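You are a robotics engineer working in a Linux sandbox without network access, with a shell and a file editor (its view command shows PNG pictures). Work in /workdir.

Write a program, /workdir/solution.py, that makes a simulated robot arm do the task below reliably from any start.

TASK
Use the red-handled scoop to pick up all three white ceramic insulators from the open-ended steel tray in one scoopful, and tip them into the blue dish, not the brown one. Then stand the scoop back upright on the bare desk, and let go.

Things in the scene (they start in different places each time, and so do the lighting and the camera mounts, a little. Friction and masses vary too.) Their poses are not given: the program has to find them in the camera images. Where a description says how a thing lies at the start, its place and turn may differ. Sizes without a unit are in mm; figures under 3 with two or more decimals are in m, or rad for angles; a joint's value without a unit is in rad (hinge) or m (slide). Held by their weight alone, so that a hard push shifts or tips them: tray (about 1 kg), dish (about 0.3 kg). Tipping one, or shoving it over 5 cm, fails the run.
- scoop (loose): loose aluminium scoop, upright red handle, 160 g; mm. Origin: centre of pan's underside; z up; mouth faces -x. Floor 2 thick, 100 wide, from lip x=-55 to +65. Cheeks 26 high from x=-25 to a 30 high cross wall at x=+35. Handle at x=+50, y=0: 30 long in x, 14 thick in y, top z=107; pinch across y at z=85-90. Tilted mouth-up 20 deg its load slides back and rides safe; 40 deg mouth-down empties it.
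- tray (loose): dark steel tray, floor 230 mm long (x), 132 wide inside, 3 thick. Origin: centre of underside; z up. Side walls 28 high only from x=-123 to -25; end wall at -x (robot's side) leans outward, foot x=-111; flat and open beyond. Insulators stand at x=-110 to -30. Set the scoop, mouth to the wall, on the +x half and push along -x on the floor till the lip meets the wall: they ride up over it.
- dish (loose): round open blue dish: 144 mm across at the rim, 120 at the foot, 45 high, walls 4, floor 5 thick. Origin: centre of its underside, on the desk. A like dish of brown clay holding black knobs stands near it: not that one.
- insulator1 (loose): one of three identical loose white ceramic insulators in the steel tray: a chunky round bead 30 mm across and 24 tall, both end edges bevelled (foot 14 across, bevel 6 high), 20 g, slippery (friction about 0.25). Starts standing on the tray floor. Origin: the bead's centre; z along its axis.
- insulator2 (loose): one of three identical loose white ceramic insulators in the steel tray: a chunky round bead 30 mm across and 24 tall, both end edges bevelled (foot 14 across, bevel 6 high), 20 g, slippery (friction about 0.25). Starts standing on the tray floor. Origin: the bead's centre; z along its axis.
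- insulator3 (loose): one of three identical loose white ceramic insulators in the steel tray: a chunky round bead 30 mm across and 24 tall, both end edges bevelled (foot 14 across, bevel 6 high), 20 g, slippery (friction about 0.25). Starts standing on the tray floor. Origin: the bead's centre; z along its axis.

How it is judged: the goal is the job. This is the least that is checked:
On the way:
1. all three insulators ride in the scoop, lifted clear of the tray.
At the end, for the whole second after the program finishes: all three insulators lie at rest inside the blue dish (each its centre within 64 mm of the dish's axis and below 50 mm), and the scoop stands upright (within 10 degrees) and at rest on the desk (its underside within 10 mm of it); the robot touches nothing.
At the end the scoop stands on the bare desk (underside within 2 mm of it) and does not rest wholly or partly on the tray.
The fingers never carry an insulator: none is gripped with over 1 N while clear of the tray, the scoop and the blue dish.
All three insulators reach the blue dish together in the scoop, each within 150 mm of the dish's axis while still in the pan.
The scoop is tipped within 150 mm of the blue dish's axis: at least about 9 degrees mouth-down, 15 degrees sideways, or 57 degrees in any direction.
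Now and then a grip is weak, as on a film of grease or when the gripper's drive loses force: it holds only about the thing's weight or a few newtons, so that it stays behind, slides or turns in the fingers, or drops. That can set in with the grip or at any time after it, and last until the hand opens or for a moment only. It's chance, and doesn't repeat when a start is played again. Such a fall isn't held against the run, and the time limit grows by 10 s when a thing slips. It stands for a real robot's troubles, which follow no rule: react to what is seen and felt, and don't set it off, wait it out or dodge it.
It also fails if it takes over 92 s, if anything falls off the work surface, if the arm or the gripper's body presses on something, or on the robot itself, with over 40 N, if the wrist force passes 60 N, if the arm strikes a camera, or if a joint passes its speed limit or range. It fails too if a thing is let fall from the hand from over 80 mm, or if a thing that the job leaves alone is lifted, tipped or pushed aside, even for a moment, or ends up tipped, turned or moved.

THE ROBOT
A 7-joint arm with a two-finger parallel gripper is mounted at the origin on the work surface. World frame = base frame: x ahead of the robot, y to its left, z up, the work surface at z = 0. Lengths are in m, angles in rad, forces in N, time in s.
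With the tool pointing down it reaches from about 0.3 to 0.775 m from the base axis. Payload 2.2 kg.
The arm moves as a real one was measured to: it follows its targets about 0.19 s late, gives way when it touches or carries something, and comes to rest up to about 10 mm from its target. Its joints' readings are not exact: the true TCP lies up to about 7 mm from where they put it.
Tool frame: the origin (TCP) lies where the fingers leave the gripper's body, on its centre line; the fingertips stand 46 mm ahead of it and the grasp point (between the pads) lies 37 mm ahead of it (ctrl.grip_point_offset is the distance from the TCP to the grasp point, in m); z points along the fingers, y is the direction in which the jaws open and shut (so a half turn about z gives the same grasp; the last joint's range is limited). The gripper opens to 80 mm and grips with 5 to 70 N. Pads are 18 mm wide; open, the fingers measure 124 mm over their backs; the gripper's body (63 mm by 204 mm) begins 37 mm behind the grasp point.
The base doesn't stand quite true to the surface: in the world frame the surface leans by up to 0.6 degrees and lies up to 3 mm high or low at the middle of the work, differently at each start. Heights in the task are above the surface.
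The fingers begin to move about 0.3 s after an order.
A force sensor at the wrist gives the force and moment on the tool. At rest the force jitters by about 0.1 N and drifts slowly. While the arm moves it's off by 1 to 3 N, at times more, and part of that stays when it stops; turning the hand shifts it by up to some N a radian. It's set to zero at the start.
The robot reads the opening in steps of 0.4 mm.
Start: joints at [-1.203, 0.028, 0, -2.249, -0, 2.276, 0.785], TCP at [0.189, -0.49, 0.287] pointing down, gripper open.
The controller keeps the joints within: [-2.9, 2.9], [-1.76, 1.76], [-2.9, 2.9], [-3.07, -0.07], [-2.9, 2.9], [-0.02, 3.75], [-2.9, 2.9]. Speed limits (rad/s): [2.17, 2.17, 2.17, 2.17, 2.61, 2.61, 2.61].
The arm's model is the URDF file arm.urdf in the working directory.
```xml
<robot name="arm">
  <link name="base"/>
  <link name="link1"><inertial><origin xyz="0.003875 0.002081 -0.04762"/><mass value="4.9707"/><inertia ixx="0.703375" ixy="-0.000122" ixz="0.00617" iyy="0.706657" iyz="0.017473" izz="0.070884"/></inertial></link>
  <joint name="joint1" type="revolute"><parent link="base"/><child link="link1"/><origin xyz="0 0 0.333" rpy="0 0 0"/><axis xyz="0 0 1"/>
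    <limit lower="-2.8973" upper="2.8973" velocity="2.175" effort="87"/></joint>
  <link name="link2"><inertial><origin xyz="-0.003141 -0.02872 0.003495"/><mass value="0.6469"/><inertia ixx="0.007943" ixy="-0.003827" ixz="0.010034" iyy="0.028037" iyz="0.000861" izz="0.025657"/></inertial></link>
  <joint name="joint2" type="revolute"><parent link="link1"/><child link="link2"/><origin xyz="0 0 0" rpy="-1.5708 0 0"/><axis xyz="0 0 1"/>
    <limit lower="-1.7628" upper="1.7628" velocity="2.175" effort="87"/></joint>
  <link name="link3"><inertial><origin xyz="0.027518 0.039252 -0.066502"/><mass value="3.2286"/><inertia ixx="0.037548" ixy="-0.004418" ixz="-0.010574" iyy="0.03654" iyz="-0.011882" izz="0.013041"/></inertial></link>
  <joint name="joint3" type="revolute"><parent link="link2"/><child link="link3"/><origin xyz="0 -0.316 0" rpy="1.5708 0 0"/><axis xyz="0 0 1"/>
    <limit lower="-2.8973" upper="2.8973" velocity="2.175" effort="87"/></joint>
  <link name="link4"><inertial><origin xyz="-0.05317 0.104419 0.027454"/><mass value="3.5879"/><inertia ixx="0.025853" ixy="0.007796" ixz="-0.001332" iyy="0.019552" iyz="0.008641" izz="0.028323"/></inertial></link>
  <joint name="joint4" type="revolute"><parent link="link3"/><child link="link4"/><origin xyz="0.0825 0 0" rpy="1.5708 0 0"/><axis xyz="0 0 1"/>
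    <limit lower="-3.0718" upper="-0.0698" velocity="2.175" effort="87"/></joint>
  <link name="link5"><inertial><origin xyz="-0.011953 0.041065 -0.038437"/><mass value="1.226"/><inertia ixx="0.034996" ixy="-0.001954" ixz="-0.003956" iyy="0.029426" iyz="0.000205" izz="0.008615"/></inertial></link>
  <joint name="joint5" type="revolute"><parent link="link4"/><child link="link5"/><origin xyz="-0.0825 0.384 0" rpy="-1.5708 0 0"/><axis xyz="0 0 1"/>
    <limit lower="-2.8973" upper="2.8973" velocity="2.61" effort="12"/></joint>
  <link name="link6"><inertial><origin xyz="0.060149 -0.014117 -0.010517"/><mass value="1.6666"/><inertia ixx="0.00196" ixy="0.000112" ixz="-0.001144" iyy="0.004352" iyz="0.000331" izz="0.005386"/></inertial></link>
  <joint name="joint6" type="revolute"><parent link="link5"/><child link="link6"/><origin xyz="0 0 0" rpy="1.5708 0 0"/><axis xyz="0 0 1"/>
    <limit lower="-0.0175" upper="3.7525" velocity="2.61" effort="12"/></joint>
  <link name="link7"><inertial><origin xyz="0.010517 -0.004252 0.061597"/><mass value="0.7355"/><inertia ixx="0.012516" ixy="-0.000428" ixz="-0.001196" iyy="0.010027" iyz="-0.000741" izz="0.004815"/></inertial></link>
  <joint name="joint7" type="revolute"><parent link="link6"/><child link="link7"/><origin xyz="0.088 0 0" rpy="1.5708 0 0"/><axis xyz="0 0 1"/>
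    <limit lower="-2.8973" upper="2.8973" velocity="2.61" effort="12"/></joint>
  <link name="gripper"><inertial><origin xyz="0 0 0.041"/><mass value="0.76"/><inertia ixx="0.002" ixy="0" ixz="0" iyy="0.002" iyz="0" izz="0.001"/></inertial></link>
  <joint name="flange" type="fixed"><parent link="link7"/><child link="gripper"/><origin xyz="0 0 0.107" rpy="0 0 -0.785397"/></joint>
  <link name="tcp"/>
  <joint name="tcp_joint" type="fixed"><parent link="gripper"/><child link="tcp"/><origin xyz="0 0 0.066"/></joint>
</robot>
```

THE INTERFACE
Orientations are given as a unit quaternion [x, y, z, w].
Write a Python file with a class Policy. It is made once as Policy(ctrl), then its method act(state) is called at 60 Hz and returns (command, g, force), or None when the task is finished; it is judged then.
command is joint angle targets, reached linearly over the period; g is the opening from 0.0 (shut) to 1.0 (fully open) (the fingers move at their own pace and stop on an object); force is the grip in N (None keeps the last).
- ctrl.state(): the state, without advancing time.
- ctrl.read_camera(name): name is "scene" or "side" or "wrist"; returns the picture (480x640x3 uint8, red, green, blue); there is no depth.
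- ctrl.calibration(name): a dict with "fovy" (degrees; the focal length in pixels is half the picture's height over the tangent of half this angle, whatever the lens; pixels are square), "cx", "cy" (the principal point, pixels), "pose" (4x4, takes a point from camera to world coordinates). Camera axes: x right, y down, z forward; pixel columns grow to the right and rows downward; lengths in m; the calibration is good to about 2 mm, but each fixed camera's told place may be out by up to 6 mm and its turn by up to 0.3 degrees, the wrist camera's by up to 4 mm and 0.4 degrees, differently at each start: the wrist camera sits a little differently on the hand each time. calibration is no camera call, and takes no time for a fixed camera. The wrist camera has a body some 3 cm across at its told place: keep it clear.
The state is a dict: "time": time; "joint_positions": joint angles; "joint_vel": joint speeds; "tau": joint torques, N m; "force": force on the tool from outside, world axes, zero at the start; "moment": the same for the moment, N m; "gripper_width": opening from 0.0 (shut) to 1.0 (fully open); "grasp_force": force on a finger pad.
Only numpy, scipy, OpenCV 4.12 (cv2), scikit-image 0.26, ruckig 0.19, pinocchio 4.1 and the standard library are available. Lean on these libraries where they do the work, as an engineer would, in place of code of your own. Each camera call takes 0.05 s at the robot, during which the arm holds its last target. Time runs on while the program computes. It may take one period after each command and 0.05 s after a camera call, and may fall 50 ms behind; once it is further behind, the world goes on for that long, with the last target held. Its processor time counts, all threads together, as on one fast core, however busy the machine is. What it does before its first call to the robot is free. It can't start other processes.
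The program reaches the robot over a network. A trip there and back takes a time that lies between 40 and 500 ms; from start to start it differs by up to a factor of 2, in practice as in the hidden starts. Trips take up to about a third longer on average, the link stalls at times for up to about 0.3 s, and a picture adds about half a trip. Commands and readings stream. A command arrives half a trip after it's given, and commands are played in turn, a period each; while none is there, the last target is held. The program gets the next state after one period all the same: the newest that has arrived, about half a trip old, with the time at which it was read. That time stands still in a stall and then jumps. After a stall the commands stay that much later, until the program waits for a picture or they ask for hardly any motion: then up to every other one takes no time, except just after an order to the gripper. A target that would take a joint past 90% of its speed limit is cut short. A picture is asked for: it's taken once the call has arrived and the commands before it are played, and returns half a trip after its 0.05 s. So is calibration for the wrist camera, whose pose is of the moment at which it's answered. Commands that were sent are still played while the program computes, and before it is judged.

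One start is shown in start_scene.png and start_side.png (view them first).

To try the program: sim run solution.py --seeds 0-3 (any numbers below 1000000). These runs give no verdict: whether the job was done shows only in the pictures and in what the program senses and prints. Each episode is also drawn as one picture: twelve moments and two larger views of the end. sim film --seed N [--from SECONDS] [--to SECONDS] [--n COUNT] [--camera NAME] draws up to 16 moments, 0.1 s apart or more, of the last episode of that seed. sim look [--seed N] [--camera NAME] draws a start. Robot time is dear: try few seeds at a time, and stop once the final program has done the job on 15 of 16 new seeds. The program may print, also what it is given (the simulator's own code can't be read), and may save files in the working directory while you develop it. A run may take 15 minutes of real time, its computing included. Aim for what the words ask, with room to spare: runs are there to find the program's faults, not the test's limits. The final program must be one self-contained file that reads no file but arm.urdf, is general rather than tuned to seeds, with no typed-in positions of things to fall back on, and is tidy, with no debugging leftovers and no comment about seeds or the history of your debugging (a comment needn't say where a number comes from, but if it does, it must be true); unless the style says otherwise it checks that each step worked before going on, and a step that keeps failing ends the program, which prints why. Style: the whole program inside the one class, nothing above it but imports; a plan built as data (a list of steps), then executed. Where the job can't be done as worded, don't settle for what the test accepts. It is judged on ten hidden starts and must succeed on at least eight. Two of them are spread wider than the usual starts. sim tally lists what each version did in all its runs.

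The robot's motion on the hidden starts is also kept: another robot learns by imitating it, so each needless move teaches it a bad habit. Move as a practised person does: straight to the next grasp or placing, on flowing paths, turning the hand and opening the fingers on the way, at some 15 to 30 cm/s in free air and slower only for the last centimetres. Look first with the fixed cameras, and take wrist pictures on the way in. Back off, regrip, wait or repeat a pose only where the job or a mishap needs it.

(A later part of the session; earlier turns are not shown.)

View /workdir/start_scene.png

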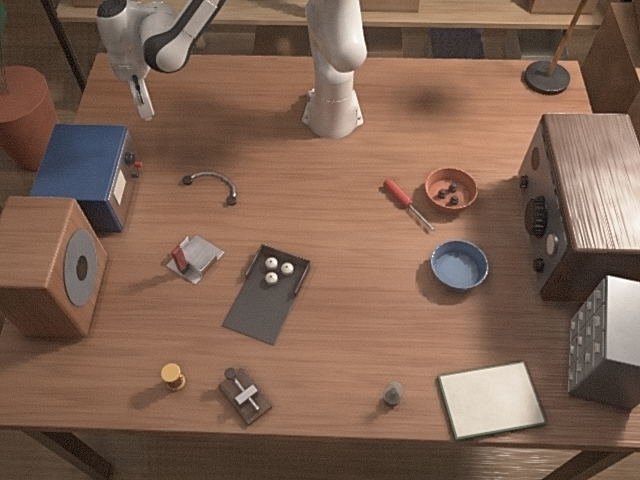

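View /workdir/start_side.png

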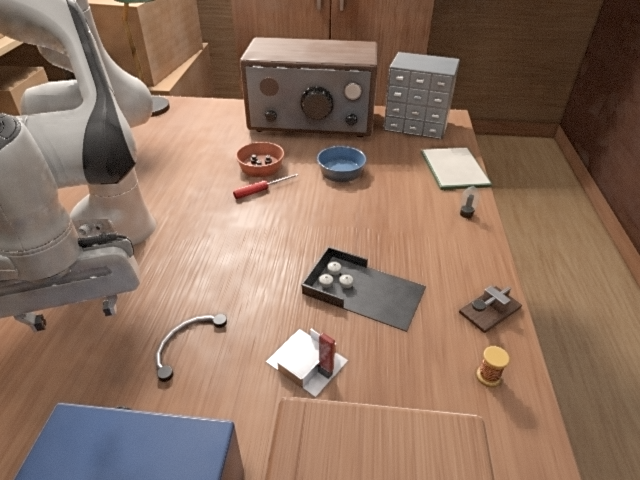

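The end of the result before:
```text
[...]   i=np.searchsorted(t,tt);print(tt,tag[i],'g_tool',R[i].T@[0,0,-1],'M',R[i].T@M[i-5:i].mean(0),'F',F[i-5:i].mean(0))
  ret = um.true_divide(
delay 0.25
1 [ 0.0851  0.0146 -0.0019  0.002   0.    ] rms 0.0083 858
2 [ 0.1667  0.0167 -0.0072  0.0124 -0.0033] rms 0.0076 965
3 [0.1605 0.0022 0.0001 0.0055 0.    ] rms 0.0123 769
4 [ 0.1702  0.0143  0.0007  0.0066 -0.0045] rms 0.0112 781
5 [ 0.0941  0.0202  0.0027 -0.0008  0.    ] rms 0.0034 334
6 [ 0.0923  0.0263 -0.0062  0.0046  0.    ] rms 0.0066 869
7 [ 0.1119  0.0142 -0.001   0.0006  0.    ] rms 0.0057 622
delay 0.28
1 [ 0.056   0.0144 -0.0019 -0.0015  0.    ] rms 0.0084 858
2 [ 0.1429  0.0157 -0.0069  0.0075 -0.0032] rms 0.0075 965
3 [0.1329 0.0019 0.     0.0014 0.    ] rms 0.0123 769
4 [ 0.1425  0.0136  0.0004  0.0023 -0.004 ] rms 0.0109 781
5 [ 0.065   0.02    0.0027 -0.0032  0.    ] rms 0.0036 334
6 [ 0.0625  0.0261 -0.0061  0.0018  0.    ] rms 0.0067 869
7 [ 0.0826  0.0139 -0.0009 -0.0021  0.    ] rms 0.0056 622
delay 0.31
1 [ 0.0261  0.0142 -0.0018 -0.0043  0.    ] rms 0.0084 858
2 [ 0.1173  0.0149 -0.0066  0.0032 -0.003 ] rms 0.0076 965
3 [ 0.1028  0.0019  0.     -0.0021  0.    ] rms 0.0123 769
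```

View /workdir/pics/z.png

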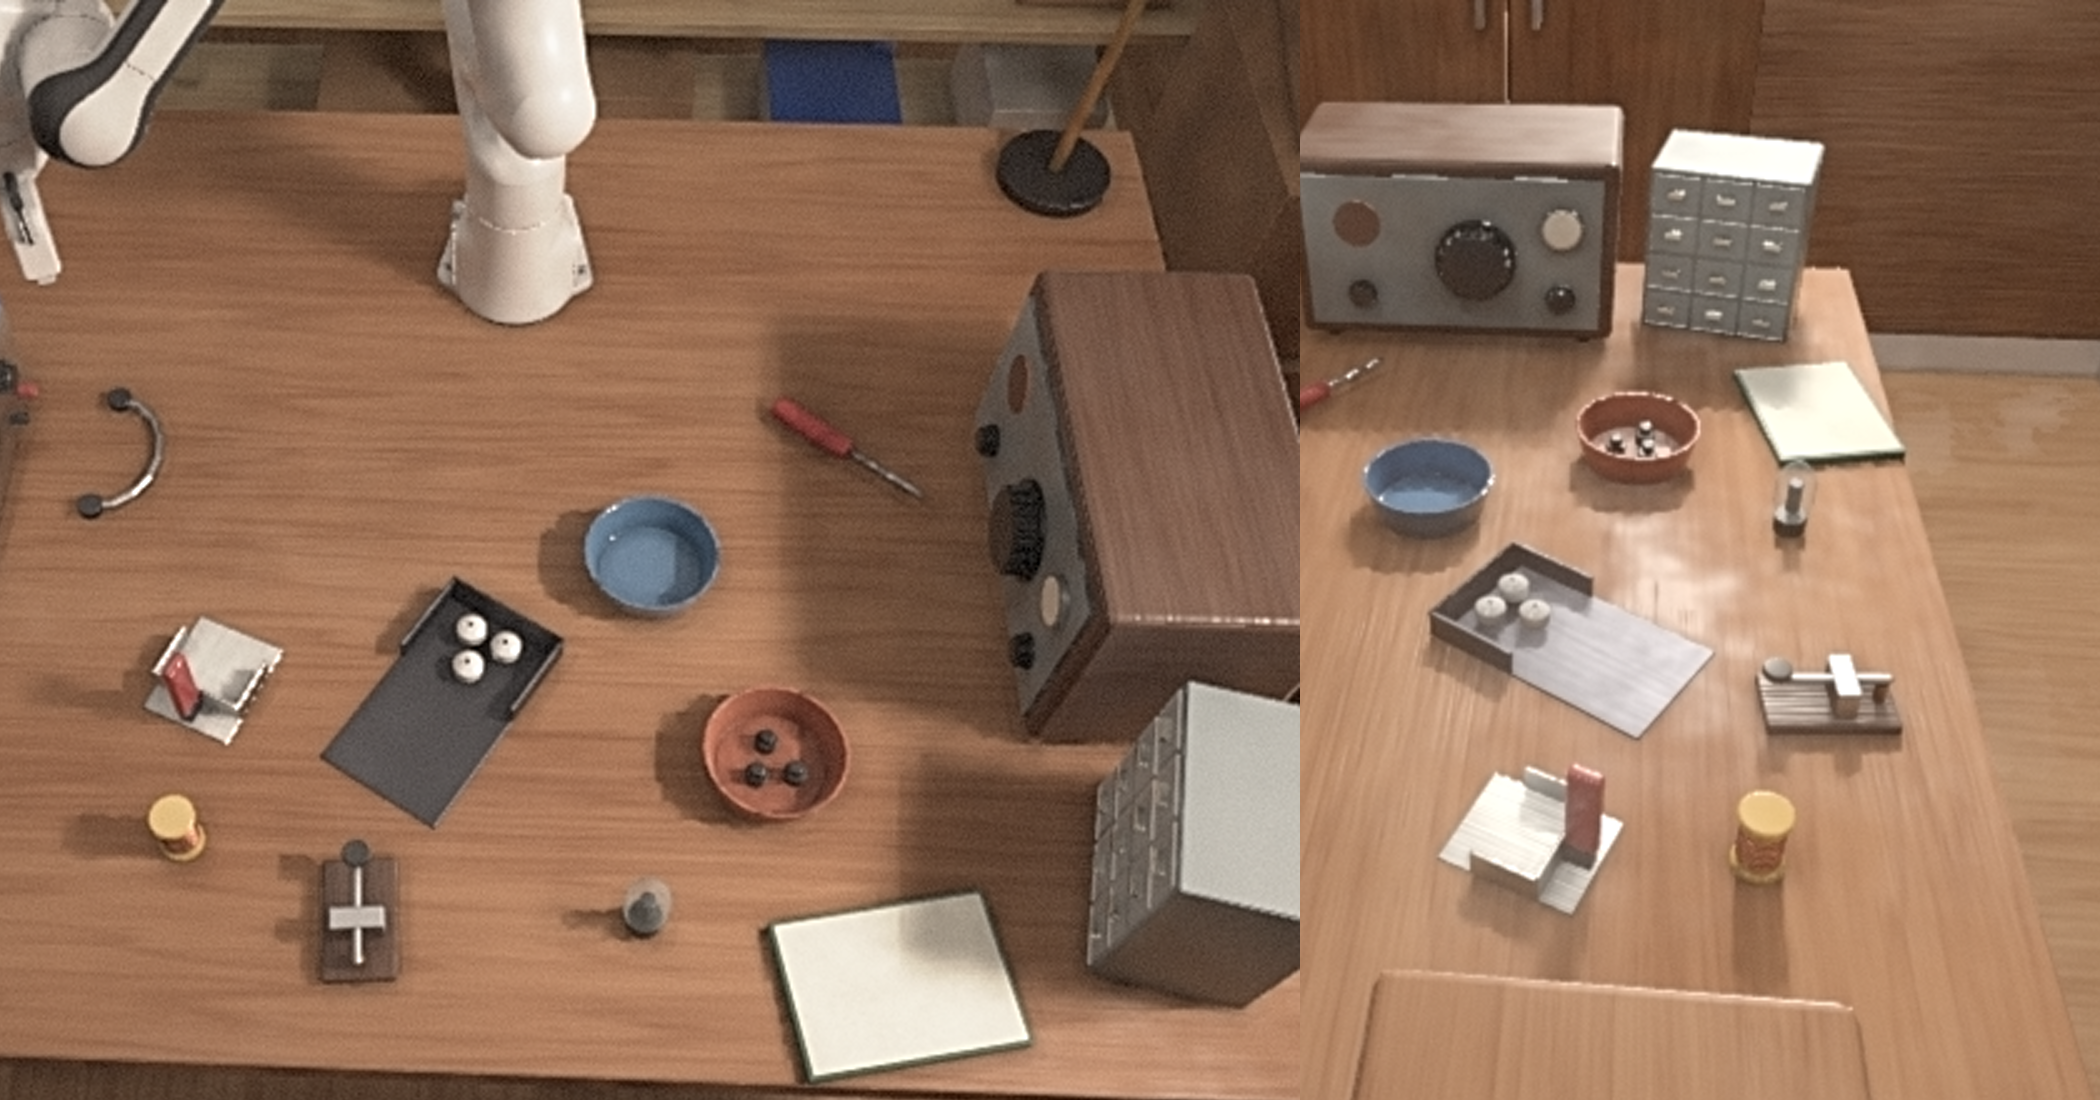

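```bash
cd /workdir; cat > dev/kin.py <<'E'
import sys;sys.path.insert(0,'dev')
import numpy as np,exp1,pinocchio as pin,time
np.set_printoptions(precision=2,suppress=True,linewidth=200)
s=exp1.Policy(None)
lo=np.array([-2.8,-1.66,-2.8,-2.99,-2.8,.08,-2.8]);hi=np.array([2.8,1.66,2.8,-.55,2.8,3.67,2.8])
w3,w5,w7,k7=map(float,sys.argv[1:5])
W0=np.array([0,0,w3,0,w5,0,0]);soft=np.array([9,9,9,9,9,3.3,k7])
def ik(T,q,n=3):
    for _ in range(n):
        C=s.fk(q); e=np.r_[T[:3,3]-C[:3,3],pin.log3(T[:3,:3]@C[:3,:3].T)]
        J=pin.computeFrameJacobian(s.m,s.d,q,s.fid,pin.LOCAL_WORLD_ALIGNED)
        over=np.maximum(q-soft,0)
        dq=np.linalg.solve(3e4*J.T@J+np.diag(W0+w7*(over>0)+1),3e4*J.T@e-W0*q-w7*over)
        q=np.clip(q+dq*min(1,.5/np.abs(dq).max()),lo,hi)
    return q
def hand(lean):
    H=np.eye(4);H[:3,:3]=pin.exp3(np.array([0,-lean,0.]))@np.diag([1.,-1,-1]);H[:3,3]=np.array([.105,0,.087])-0.0374*H[:3,2];return H
def at(b,x,z,p): return np.r_[b[0]+x*np.cos(b[2]),b[1]+x*np.sin(b[2]),z,b[2],np.radians(p)]
def sim(T,D,yaw,lean,n):
    H=hand(lean);Dd=(*D,yaw)
    Wp=[at(T,-.012,.035,-2),at(T,-.111,.1,20),at(Dd,.025,.08,8),at(Dd,.025,.045,-42)]
    q=ik(s.frame(Wp[0])@H,np.array([0,.7,0,-1.5,0,2.2,.785]),10);Q=[q];err=0;ext=0
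    for a,b,k in zip(Wp,Wp[1:],(1,n,n)):
        for u in np.arange(1,k+1)/k:
            G=s.frame(a+(b-a)*u)@H;q=ik(G,q);Q.append(q)
            ext=max(ext,s.apply(G,s.box((-32,32),(-102,102),(0,-66)))[:,1].max()-D[1])
    return np.array(Q),ext
rng=np.random.default_rng(0);R=[]
for i in range(60):
    T=(rng.uniform(.48,.72),rng.uniform(-.15,.18),rng.uniform(-.6,.6));
    while True:
        D=(rng.uniform(.3,.7),rng.uniform(.12,.42))
        if .4<np.hypot(*D)<.75 and D[1]>T[1]+.1:break
    best=[];t=time.process_time()
    for lean in (0,.15,.3):
        for rel in np.radians(np.arange(-105,1,15)):
            yaw=np.arctan2(D[1],D[0])+rel;Q,ext=sim(T,D,yaw,lean,5)
            tight=np.maximum(0.25-np.minimum(Q-lo,hi-Q).min(0),0).sum()
            c=np.linalg.norm(np.diff(Q[1:],axis=0),axis=1); best.append(((c**2).sum()+40*tight+3*lean+100*max(ext-.11,0),lean,yaw,rel,tight))
    t=time.process_time()-t
    c,lean,yaw,rel,tight=min(best);Q,ext=sim(T,D,yaw,lean,70);v=np.abs(np.diff(Q[1:],axis=0))*60
    R.append([*T,*D,c,lean,np.degrees(rel),np.minimum(Q-lo,hi-Q).min(),v[:70].max(),v[70:].max(),ext,*Q[-1]])
R=np.array(R);print(sys.argv[1:],'t %.2f'%t,'cost',np.percentile(R[:,5],[50,90,100]),'margin',np.percentile(R[:,8],[0,10,50]),'vtip',np.percentile(R[:,10],[50,90,100]),'vcarry',np.percentile(R[:,9],[50,90,100]))
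if len(sys.argv)>5: print(R[np.argsort(-R[:,5])[[0,1,2,3,4,5,6,10,15,20,25,30,35,40,50,59]]])
E
for a in "1 1 3 2.2" "0.3 0.5 2 2.0" "0.3 1 1 1.6" "0.15 0.3 1 1.8"; do python dev/kin.py $a & done; wait
```

```text
['0.3', '0.5', '2', '2.0'] t 0.17 cost [ 1.63 11.07 11.93] margin [0.  0.  0.4] vtip [2.   5.21 8.44] vcarry [1.15 1.65 2.69]
['0.3', '1', '1', '1.6'] t 0.17 cost [1.5  3.59 6.67] margin [0.2  0.26 0.42] vtip [1.82 3.66 4.59] vcarry [1.16 1.63 2.16]
['1', '1', '3', '2.2'] t 0.19 cost [ 1.61 11.65 12.42] margin [0.   0.   0.37] vtip [ 1.65  5.36 39.75] vcarry [1.11 1.67 3.13]
['0.15', '0.3', '1', '1.8'] t 0.22 cost [ 1.6  11.05 11.93] margin [0.   0.   0.45] vtip [1.96 4.17 8.69] vcarry [1.17 1.63 2.69]
```

```bash
cd /workdir; for a in "0.3 1 1 1.2" "0.3 2 1 1.6" "0.5 2 2 1.6"; do python dev/kin.py $a & done; python dev/kin.py 0.3 1 1 1.6 v; wait
```

```text
['0.3', '1', '1', '1.2'] t 0.17 cost [1.35 3.07 5.13] margin [0.22 0.27 0.46] vtip [1.66 3.19 3.6 ] vcarry [1.04 1.78 2.52]
['0.3', '2', '1', '1.6'] t 0.17 cost [1.41 3.12 4.72] margin [0.23 0.26 0.4 ] vtip [1.76 3.72 4.4 ] vcarry [1.26 1.94 2.52]
['0.5', '2', '2', '1.6'] t 0.19 cost [1.45 3.13 4.86] margin [0.24 0.27 0.42] vtip [1.81 4.34 5.11] vcarry [1.1  1.69 2.52]
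['0.3', '1', '1', '1.6', 'v'] t 0.21 cost [1.5  3.59 6.67] margin [0.2  0.26 0.42] vtip [1.82 3.66 4.59] vcarry [1.16 1.63 2.16]
[[  0.67  -0.07   0.45   0.36   0.26   6.67   0.3  -45.     0.2    1.46   4.59   0.11   2.27   1.    -1.28  -2.79   0.35   3.4    1.89]
 [  0.59   0.02   0.35   0.34   0.29   5.42   0.3  -45.     0.21   1.1    4.2    0.11   2.36   1.    -1.28  -2.78   0.35   3.39   1.89]
 [  0.67  -0.04   0.36   0.39   0.23   5.06   0.3  -45.     0.23   1.3    3.91   0.11   2.16   1.    -1.28  -2.76   0.35   3.39   1.89]
 [  0.68  -0.15   0.43   0.31   0.34   4.05   0.3  -45.     0.26   1.68   3.51   0.11   2.42   1.01  -1.27  -2.73   0.34   3.38   1.88]
 [  0.68  -0.01   0.4    0.33   0.32   3.94   0.3  -45.     0.25   1.24   3.66   0.1    2.37   1.    -1.27  -2.74   0.35   3.38   1.89]
 [  0.7   -0.11   0.27   0.31   0.38   3.83   0.3  -60.     0.28   2.09   3.02   0.11   2.52   1.15  -1.31  -2.58   0.38   3.     2.04]
 [  0.63  -0.06  -0.55   0.31   0.36   3.56   0.3  -60.     0.27   1.4    3.38   0.11   2.53   1.15  -1.32  -2.62   0.38   3.     2.04]
 [  0.57  -0.04   0.53   0.38   0.27   3.4    0.3  -45.     0.28   2.16   3.29   0.11   2.21   1.01  -1.27  -2.71   0.34   3.38   1.88]
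 [  0.52   0.13   0.05   0.42   0.25   2.57   0.   -30.     0.27   0.36   3.92   0.1    1.84   0.51  -1.22  -2.65   0.12   3.4    1.46]
 [  0.55   0.08   0.53   0.35   0.38   2.19   0.   -45.     0.47   0.94   3.13   0.11   2.19   0.67  -1.26  -2.52   0.15   3.15   1.73]
 [  0.67  -0.05  -0.28   0.5    0.22   1.56   0.   -30.     0.35   0.7    2.1    0.11   1.5    0.56  -1.04  -2.44   0.07   3.32   1.49]
 [  0.67   0.03  -0.25   0.47   0.37   1.48   0.   -45.     0.59   0.86   1.95   0.11   1.79   0.73  -1.1   -2.27   0.11   3.06   1.75]
 [  0.7    0.05   0.28   0.52   0.4    1.36   0.   -75.     0.29   1.12   1.39   0.11   1.71   0.98  -1.14  -1.88   0.2    2.49   2.14]
 [  0.5    0.04  -0.24   0.57   0.18   1.26   0.   -75.     0.69   0.74   1.81   0.1    1.54   0.94  -1.23  -2.11   0.25   2.57   2.11]
 [  0.71  -0.03  -0.47   0.55   0.4    1.08   0.   -75.     0.3    1.68   1.26   0.11   1.6    1.    -1.1   -1.76   0.18   2.44   2.15]
 [  0.58   0.04  -0.45   0.67   0.33   0.71   0.   -90.     0.41   1.2    0.89   0.09   1.14   1.13  -0.97  -1.24   0.13   2.03   2.39]]
```

```bash
cd /workdir; cat > dev/kin2.py <<'E'
import sys;sys.path.insert(0,'dev')
import numpy as np,exp1,pinocchio as pin,time
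np.set_printoptions(precision=2,suppress=True,linewidth=200)
s=exp1.Policy(None)
lo=np.array([-2.9,-1.76,-2.9,-3.07,-2.9,-.02,-2.9]);hi=np.array([2.9,1.76,2.9,-.47,2.9,3.75,2.9])
def ik(T,sw,q,n=2):
    for _ in range(n):
        C=s.fk(q); e=np.r_[T[:3,3]-C[:3,3],pin.log3(T[:3,:3]@C[:3,:3].T),-sw-np.sin(q[1])*np.sin(q[2])]
        J=np.r_[pin.computeFrameJacobian(s.m,s.d,q,s.fid,pin.LOCAL_WORLD_ALIGNED),[[0,np.cos(q[1])*np.sin(q[2]),np.sin(q[1])*np.cos(q[2]),0,0,0,0]]]
        q=np.clip(q+np.linalg.solve(J.T@J+1e-4*np.eye(7),J.T@e),lo-.5,hi+[.5,.5,.5,0,.5,.5,.5])
    return q
def hand(lean):
    H=np.eye(4);H[:3,:3]=pin.exp3(np.array([0,-lean,0.]))@np.diag([1.,-1,-1]);H[:3,3]=np.array([.105,0,.087])-0.0374*H[:3,2];return H
def at(b,x,z,p,sw): return np.r_[b[0]+x*np.cos(b[2]),b[1]+x*np.sin(b[2]),z,b[2],np.radians(p),sw]
def sim(T,D,yaw,lean,sw,n=40):
    H=hand(lean);Dd=(*D,yaw)
    Wp=[at(T,-.012,.035,-2,0),at(T,-.111,.1,20,0),at(Dd,.025,.08,8,sw*k),at(Dd,.025,.045,-42,sw)]
    q=ik(s.frame(Wp[0])@H,0,np.array([0,.7,0,-1.5,0,2.2,.785]),10);Q=[q]
    for a,b,m in zip(Wp,Wp[1:],(5,n,n)):
        for u in np.arange(1,m+1)/m:
            p=a+(b-a)*u;q=ik(s.frame(p)@H,p[5],q);Q.append(q)
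    return np.array(Q)
rng=np.random.default_rng(0);S=[]
for i in range(50):
    T=(rng.uniform(.48,.72),rng.uniform(-.15,.18),rng.uniform(-.6,.6))
    while True:
        D=(rng.uniform(.3,.7),rng.uniform(.12,.42))
        if .4<np.hypot(*D)<.75 and D[1]>T[1]+.1:break
    S.append((T,D))
k=float(sys.argv[1])
for rel in (-75,-90):
  for sw in (.2,.3,.4):
    R=[]
    for T,D in S:
        r=np.hypot(T[0]+.095*np.cos(T[2]),T[1]+.095*np.sin(T[2]));lean=np.clip((r-.75)/.21,0,.35)
        Q=sim(T,D,np.arctan2(D[1],D[0])+np.radians(rel),lean,sw);v=np.abs(np.diff(Q[5:],axis=0))*40
        R.append([Q[:,6].max(),Q[:,3].max(),Q[:,3].min(),Q[:,5].max(),Q[:,0].max(),v[:40].max(),v[40:].max(),np.median(v[40:].max(1))])
    R=np.array(R);print(k,rel,sw,'q7,q4max,q6,q1,vcarry,vtip max',R.max(0)[[0,1,3,4,5,6]],'med',np.median(R,0)[[0,1,3,4,5,6]],'q4min',R[:,2].min().round(2))
E
for k in 0.5 1; do python dev/kin2.py $k & done; wait
```

```text
0.5 -75 0.2 q7,q4max,q6,q1,vcarry,vtip max [ 3.2  -0.99  2.66  2.32  2.6   2.5 ] med [ 2.88 -1.3   2.54  1.18  1.35  1.36] q4min -2.58
0.5 -75 0.3 q7,q4max,q6,q1,vcarry,vtip max [ 3.16 -0.99  2.69  2.36  2.85  2.21] med [ 2.82 -1.3   2.54  1.36  1.34  1.36] q4min -2.59
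0.5 -75 0.4 q7,q4max,q6,q1,vcarry,vtip max [ 3.1  -0.99  2.71  2.4   2.84  2.06] med [ 2.74 -1.3   2.55  1.5   1.32  1.34] q4min -2.61
0.5 -90 0.2 q7,q4max,q6,q1,vcarry,vtip max [ 3.2  -1.07  2.59  2.33  5.37  3.01] med [ 2.95 -1.43  2.5   1.16  1.73  1.17] q4min -2.58
0.5 -90 0.3 q7,q4max,q6,q1,vcarry,vtip max [ 3.15 -1.07  2.59  2.32  4.77  2.52] med [ 2.88 -1.42  2.5   1.32  1.68  1.13] q4min -2.58
0.5 -90 0.4 q7,q4max,q6,q1,vcarry,vtip max [ 3.08 -1.07  2.59  2.35  4.14  2.12] med [ 2.81 -1.42  2.5   1.45  1.63  1.08] q4min -2.59
1.0 -75 0.2 q7,q4max,q6,q1,vcarry,vtip max [ 3.2  -0.99  2.68  2.33  2.84  1.99] med [ 2.88 -1.3   2.54  1.18  1.32  1.51] q4min -2.58
1.0 -75 0.3 q7,q4max,q6,q1,vcarry,vtip max [ 3.16 -0.98  2.7   2.36  2.59  2.1 ] med [ 2.82 -1.29  2.55  1.36  1.32  1.56] q4min -2.6
1.0 -75 0.4 q7,q4max,q6,q1,vcarry,vtip max [ 3.1  -0.98  2.72  2.4   2.46  2.2 ] med [ 2.74 -1.29  2.56  1.5   1.32  1.61] q4min -2.61
1.0 -90 0.2 q7,q4max,q6,q1,vcarry,vtip max [ 3.2  -1.07  2.59  2.32  4.14  1.83] med [ 2.95 -1.42  2.5   1.16  1.63  1.31] q4min -2.58
1.0 -90 0.3 q7,q4max,q6,q1,vcarry,vtip max [ 3.15 -1.07  2.59  2.33  3.31  1.76] med [ 2.88 -1.42  2.5   1.32  1.6   1.32] q4min -2.59
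1.0 -90 0.4 q7,q4max,q6,q1,vcarry,vtip max [ 3.08 -1.07  2.59  2.36  2.89  1.76] med [ 2.81 -1.41  2.5   1.45  1.55  1.31] q4min -2.59
```

```bash
cd /workdir; python - <<'E'
s=open('dev/kin2.py').read().split("k=float")[0]
s+='''
k=float(sys.argv[1])
for near in (-30,-40):
  for smax in (.45,.55):
    R=[]
    for T,D in S:
        r=np.hypot(T[0]+.095*np.cos(T[2]),T[1]+.095*np.sin(T[2]));lean=np.clip((r-.76)/.21,0,.3)
        az=np.arctan2(D[1],D[0]);rel=np.radians(np.interp(np.hypot(*D),(.5,.7),(near,-90)));rel=min(rel,.15-az)
        sw=min(smax,np.sin(np.arctan(np.tan(.73+lean)*np.sin(-rel))))*np.interp(np.hypot(*D),(.55,.7),(1,.6))
        Q=sim(T,D,az+rel,lean,sw);v=np.abs(np.diff(Q[5:],axis=0))*40
        R.append([Q[:,6].max(),Q[:,3].max(),Q[:,3].min(),Q[:,5].max(),Q[:,0].max(),v[:40].max(),v[40:].max(),lean,*D,rel,sw,*Q[-1]])
    R=np.array(R);print(k,near,smax,'q7,q4max,q6,q1,vcarry,vtip max',R.max(0)[[0,1,3,4,5,6]],'med',np.median(R,0)[[0,1,3,4,5,6]],'q4min',R[:,2].min().round(2))
if k==.6:print(R[np.argsort(-R[:,6])[[0,1,2,3,4,10,20,30]]])
'''
open('dev/kin3.py','w').write(s)
E
for k in 0.3 0.6 1; do python dev/kin3.py $k & done; wait
```

```text
1.0 -30 0.45 q7,q4max,q6,q1,vcarry,vtip max [ 3.4  -1.03  3.32  2.3   2.81 87.05] med [ 2.66 -1.39  2.76  1.47  1.36  2.42] q4min -2.68
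1.0 -30 0.55 q7,q4max,q6,q1,vcarry,vtip max [ 3.12 -1.03  3.5   2.34  2.81 72.22] med [ 2.47 -1.39  2.8   1.57  1.44  2.64] q4min -2.68
1.0 -40 0.45 q7,q4max,q6,q1,vcarry,vtip max [ 3.4  -1.03  3.2   2.3   2.81 24.76] med [ 2.74 -1.4   2.69  1.47  1.37  2.07] q4min -2.72
1.0 -40 0.55 q7,q4max,q6,q1,vcarry,vtip max [ 3.22 -1.03  3.52  2.34  2.81 40.45] med [ 2.58 -1.39  2.72  1.58  1.44  2.2 ] q4min -2.72
0.3 -30 0.45 q7,q4max,q6,q1,vcarry,vtip max [ 3.4  -1.04  3.41  2.29  2.8  20.34] med [ 2.69 -1.39  2.75  1.47  1.16  1.91] q4min -2.7
0.3 -30 0.55 q7,q4max,q6,q1,vcarry,vtip max [ 3.4  -1.04  3.37  2.32  2.8  26.47] med [ 2.58 -1.39  2.79  1.57  1.15  1.95] q4min -2.68
0.3 -40 0.45 q7,q4max,q6,q1,vcarry,vtip max [ 3.4  -1.04  3.17  2.29  2.8   9.98] med [ 2.74 -1.4   2.67  1.47  1.2   1.63] q4min -2.69
0.3 -40 0.55 q7,q4max,q6,q1,vcarry,vtip max [ 3.4  -1.04  3.33  2.32  2.8  23.68] med [ 2.69 -1.4   2.71  1.58  1.19  1.62] q4min -2.73
0.6 -30 0.45 q7,q4max,q6,q1,vcarry,vtip max [ 3.4  -1.04  3.67  2.29  2.81 20.9 ] med [ 2.66 -1.39  2.75  1.47  1.18  2.1 ] q4min -2.7
0.6 -30 0.55 q7,q4max,q6,q1,vcarry,vtip max [ 3.4  -1.03  3.41  2.33  2.81 76.93] med [ 2.55 -1.39  2.79  1.57  1.21  2.21] q4min -2.68
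0.6 -40 0.45 q7,q4max,q6,q1,vcarry,vtip max [ 3.4  -1.04  3.19  2.29  2.81 13.93] med [ 2.74 -1.4   2.68  1.47  1.21  1.81] q4min -2.71
0.6 -40 0.55 q7,q4max,q6,q1,vcarry,vtip max [ 3.4  -1.03  3.33  2.35  2.81 43.11] med [ 2.65 -1.4   2.71  1.58  1.23  1.85] q4min -2.73
[[ 3.39 -1.21 -2.55  3.23  2.16  2.37 43.11  0.14  0.33  0.37 -0.7   0.55  2.16  0.59 -1.4  -2.38 -1.75  3.1   3.39]
 [ 1.64 -2.01 -2.71  3.29  2.35  1.4  26.32  0.    0.31  0.34 -0.7   0.5   2.28  0.58 -1.13 -2.61  1.13  3.29  0.81]
 [ 2.82 -1.93 -2.67  3.21  2.33  1.15 23.53  0.    0.3   0.35 -0.71  0.5   2.31  0.53 -1.55 -2.56 -1.25  3.18  2.82]
 [ 3.4  -1.21 -2.51  3.2   2.07  1.78 22.08  0.23  0.38  0.32 -0.7   0.55  2.07  0.59 -1.39 -2.39 -1.91  3.    3.4 ]
 [ 2.73 -1.89 -2.6   3.2   1.9   0.76 19.49  0.    0.42  0.25 -0.7   0.5   1.88  0.53 -1.45 -2.51 -1.16  3.18  2.73]
 [ 2.67 -1.51 -2.57  3.19  1.83  1.03 17.6   0.    0.44  0.24 -0.7   0.5   1.82  0.53 -1.41 -2.49 -1.1   3.18  2.67]
 [ 2.97 -1.2  -2.3   2.95  1.97  1.66  3.15  0.2   0.4   0.39 -0.93  0.54  1.97  0.62 -1.21 -2.3  -1.12  2.87  2.97]
 [ 2.8  -1.22 -2.01  2.58  1.57  1.28  1.44  0.18  0.48  0.4  -1.23  0.44  1.57  0.63 -0.85 -2.01 -0.77  2.49  2.8 ]]
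```

```bash
cd /workdir; sed -i 's/+3\*lean/+12*lean/; s/np.arange(-105,1,15)/np.arange(-100,1,10)/' dev/kin.py;  for a in "0.3 1 1 1.2" "0.3 2 1 1.6" "0.2 1 0.7 0.8"; do python dev/kin.py $a & done; python dev/kin.py 0.3 1.5 1 1.2 v; wait
```

```text
['0.3', '1.5', '1', '1.2', 'v'] t 0.23 cost [1.39 4.01 7.31] margin [0.22 0.27 0.42] vtip [1.64 3.97 5.43] vcarry [1.12 1.79 3.2 ]
[[   0.67   -0.07    0.45    0.36    0.26    7.31    0.3   -60.      0.27    2.63    3.84    0.12    2.38    1.14   -1.32   -2.72    0.45    3.02    2.01]
 [   0.67   -0.04    0.36    0.39    0.23    4.97    0.    -30.      0.23    1.22    5.      0.1     1.98    0.47   -1.3    -2.76    0.21    3.44    1.4 ]
 [   0.59    0.02    0.35    0.34    0.29    4.77    0.15  -50.      0.25    1.16    4.32    0.11    2.37    0.86   -1.35   -2.74    0.37    3.22    1.8 ]
 [   0.68   -0.15    0.43    0.31    0.34    4.43    0.    -50.      0.31    2.2     4.92    0.1     2.42    0.71   -1.39   -2.68    0.31    3.12    1.71]
 [   0.68    0.15    0.1     0.32    0.33    4.38    0.15  -50.      0.28    1.51    3.53    0.11    2.43    0.87   -1.33   -2.71    0.37    3.21    1.79]
 [   0.7    -0.11    0.27    0.31    0.38    4.37    0.15  -50.      0.37    2.6     2.64    0.11    2.43    0.89   -1.3    -2.62    0.36    3.18    1.79]
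 [   0.49    0.09    0.14    0.31    0.34    3.97    0.    -50.      0.3     0.65    5.43    0.1     2.43    0.7    -1.39   -2.69    0.31    3.12    1.71]
 [   0.71    0.04   -0.29    0.4     0.39    3.33    0.15  -50.      0.56    1.64    1.78    0.11    2.13    0.93   -1.23   -2.4     0.33    3.11    1.78]
 [   0.63   -0.06   -0.55    0.31    0.36    2.67    0.    -50.      0.36    1.35    3.75    0.1     2.41    0.71   -1.36   -2.63    0.31    3.11    1.71]
 [   0.5     0.08   -0.21    0.37    0.32    1.92    0.    -40.      0.37    1.11    2.92    0.11    2.13    0.62   -1.27   -2.62    0.25    3.26    1.56]
 [   0.48    0.1     0.02    0.44    0.25    1.63    0.    -30.      0.29    0.53    2.46    0.1     1.76    0.51   -1.14   -2.6     0.19    3.38    1.4 ]
 [   0.67   -0.05   -0.28    0.5     0.22    1.39    0.    -30.      0.35    0.7     1.79    0.11    1.49    0.56   -1.02   -2.44    0.17    3.32    1.41]
 [   0.59    0.17   -0.      0.47    0.31    1.3     0.    -40.      0.5     0.74    1.82    0.11    1.76    0.67   -1.12   -2.39    0.22    3.17    1.57]
 [   0.53   -0.11   -0.25    0.53    0.29    1.22    0.    -70.      0.7     0.79    1.59    0.11    1.7     0.96   -1.22   -2.1     0.3     2.63    2.  ]
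 [   0.68   -0.1    -0.11    0.66    0.13    1.04    0.    -70.      0.38    0.87    1.23    0.09    1.2     1.02   -1.12   -1.81    0.25    2.52    2.04]
 [   0.58    0.04   -0.45    0.67    0.33    0.7     0.   -100.      0.3     1.32    0.94    0.07    1.09    1.19   -0.99   -1.09    0.19    1.83    2.5 ]]
['0.3', '2', '1', '1.6'] t 0.25 cost [1.44 4.33 7.42] margin [0.22 0.27 0.4 ] vtip [1.75 4.46 6.  ] vcarry [1.24 2.23 3.2 ]
['0.2', '1', '0.7', '0.8'] t 0.28 cost [1.24 3.2  5.42] margin [0.22 0.28 0.41] vtip [1.49 3.53 3.97] vcarry [1.16 1.85 3.2 ]
['0.3', '1', '1', '1.2'] t 0.24 cost [1.38 4.49 7.51] margin [0.22 0.27 0.44] vtip [1.67 3.9  5.77] vcarry [1.06 1.78 3.2 ]
```

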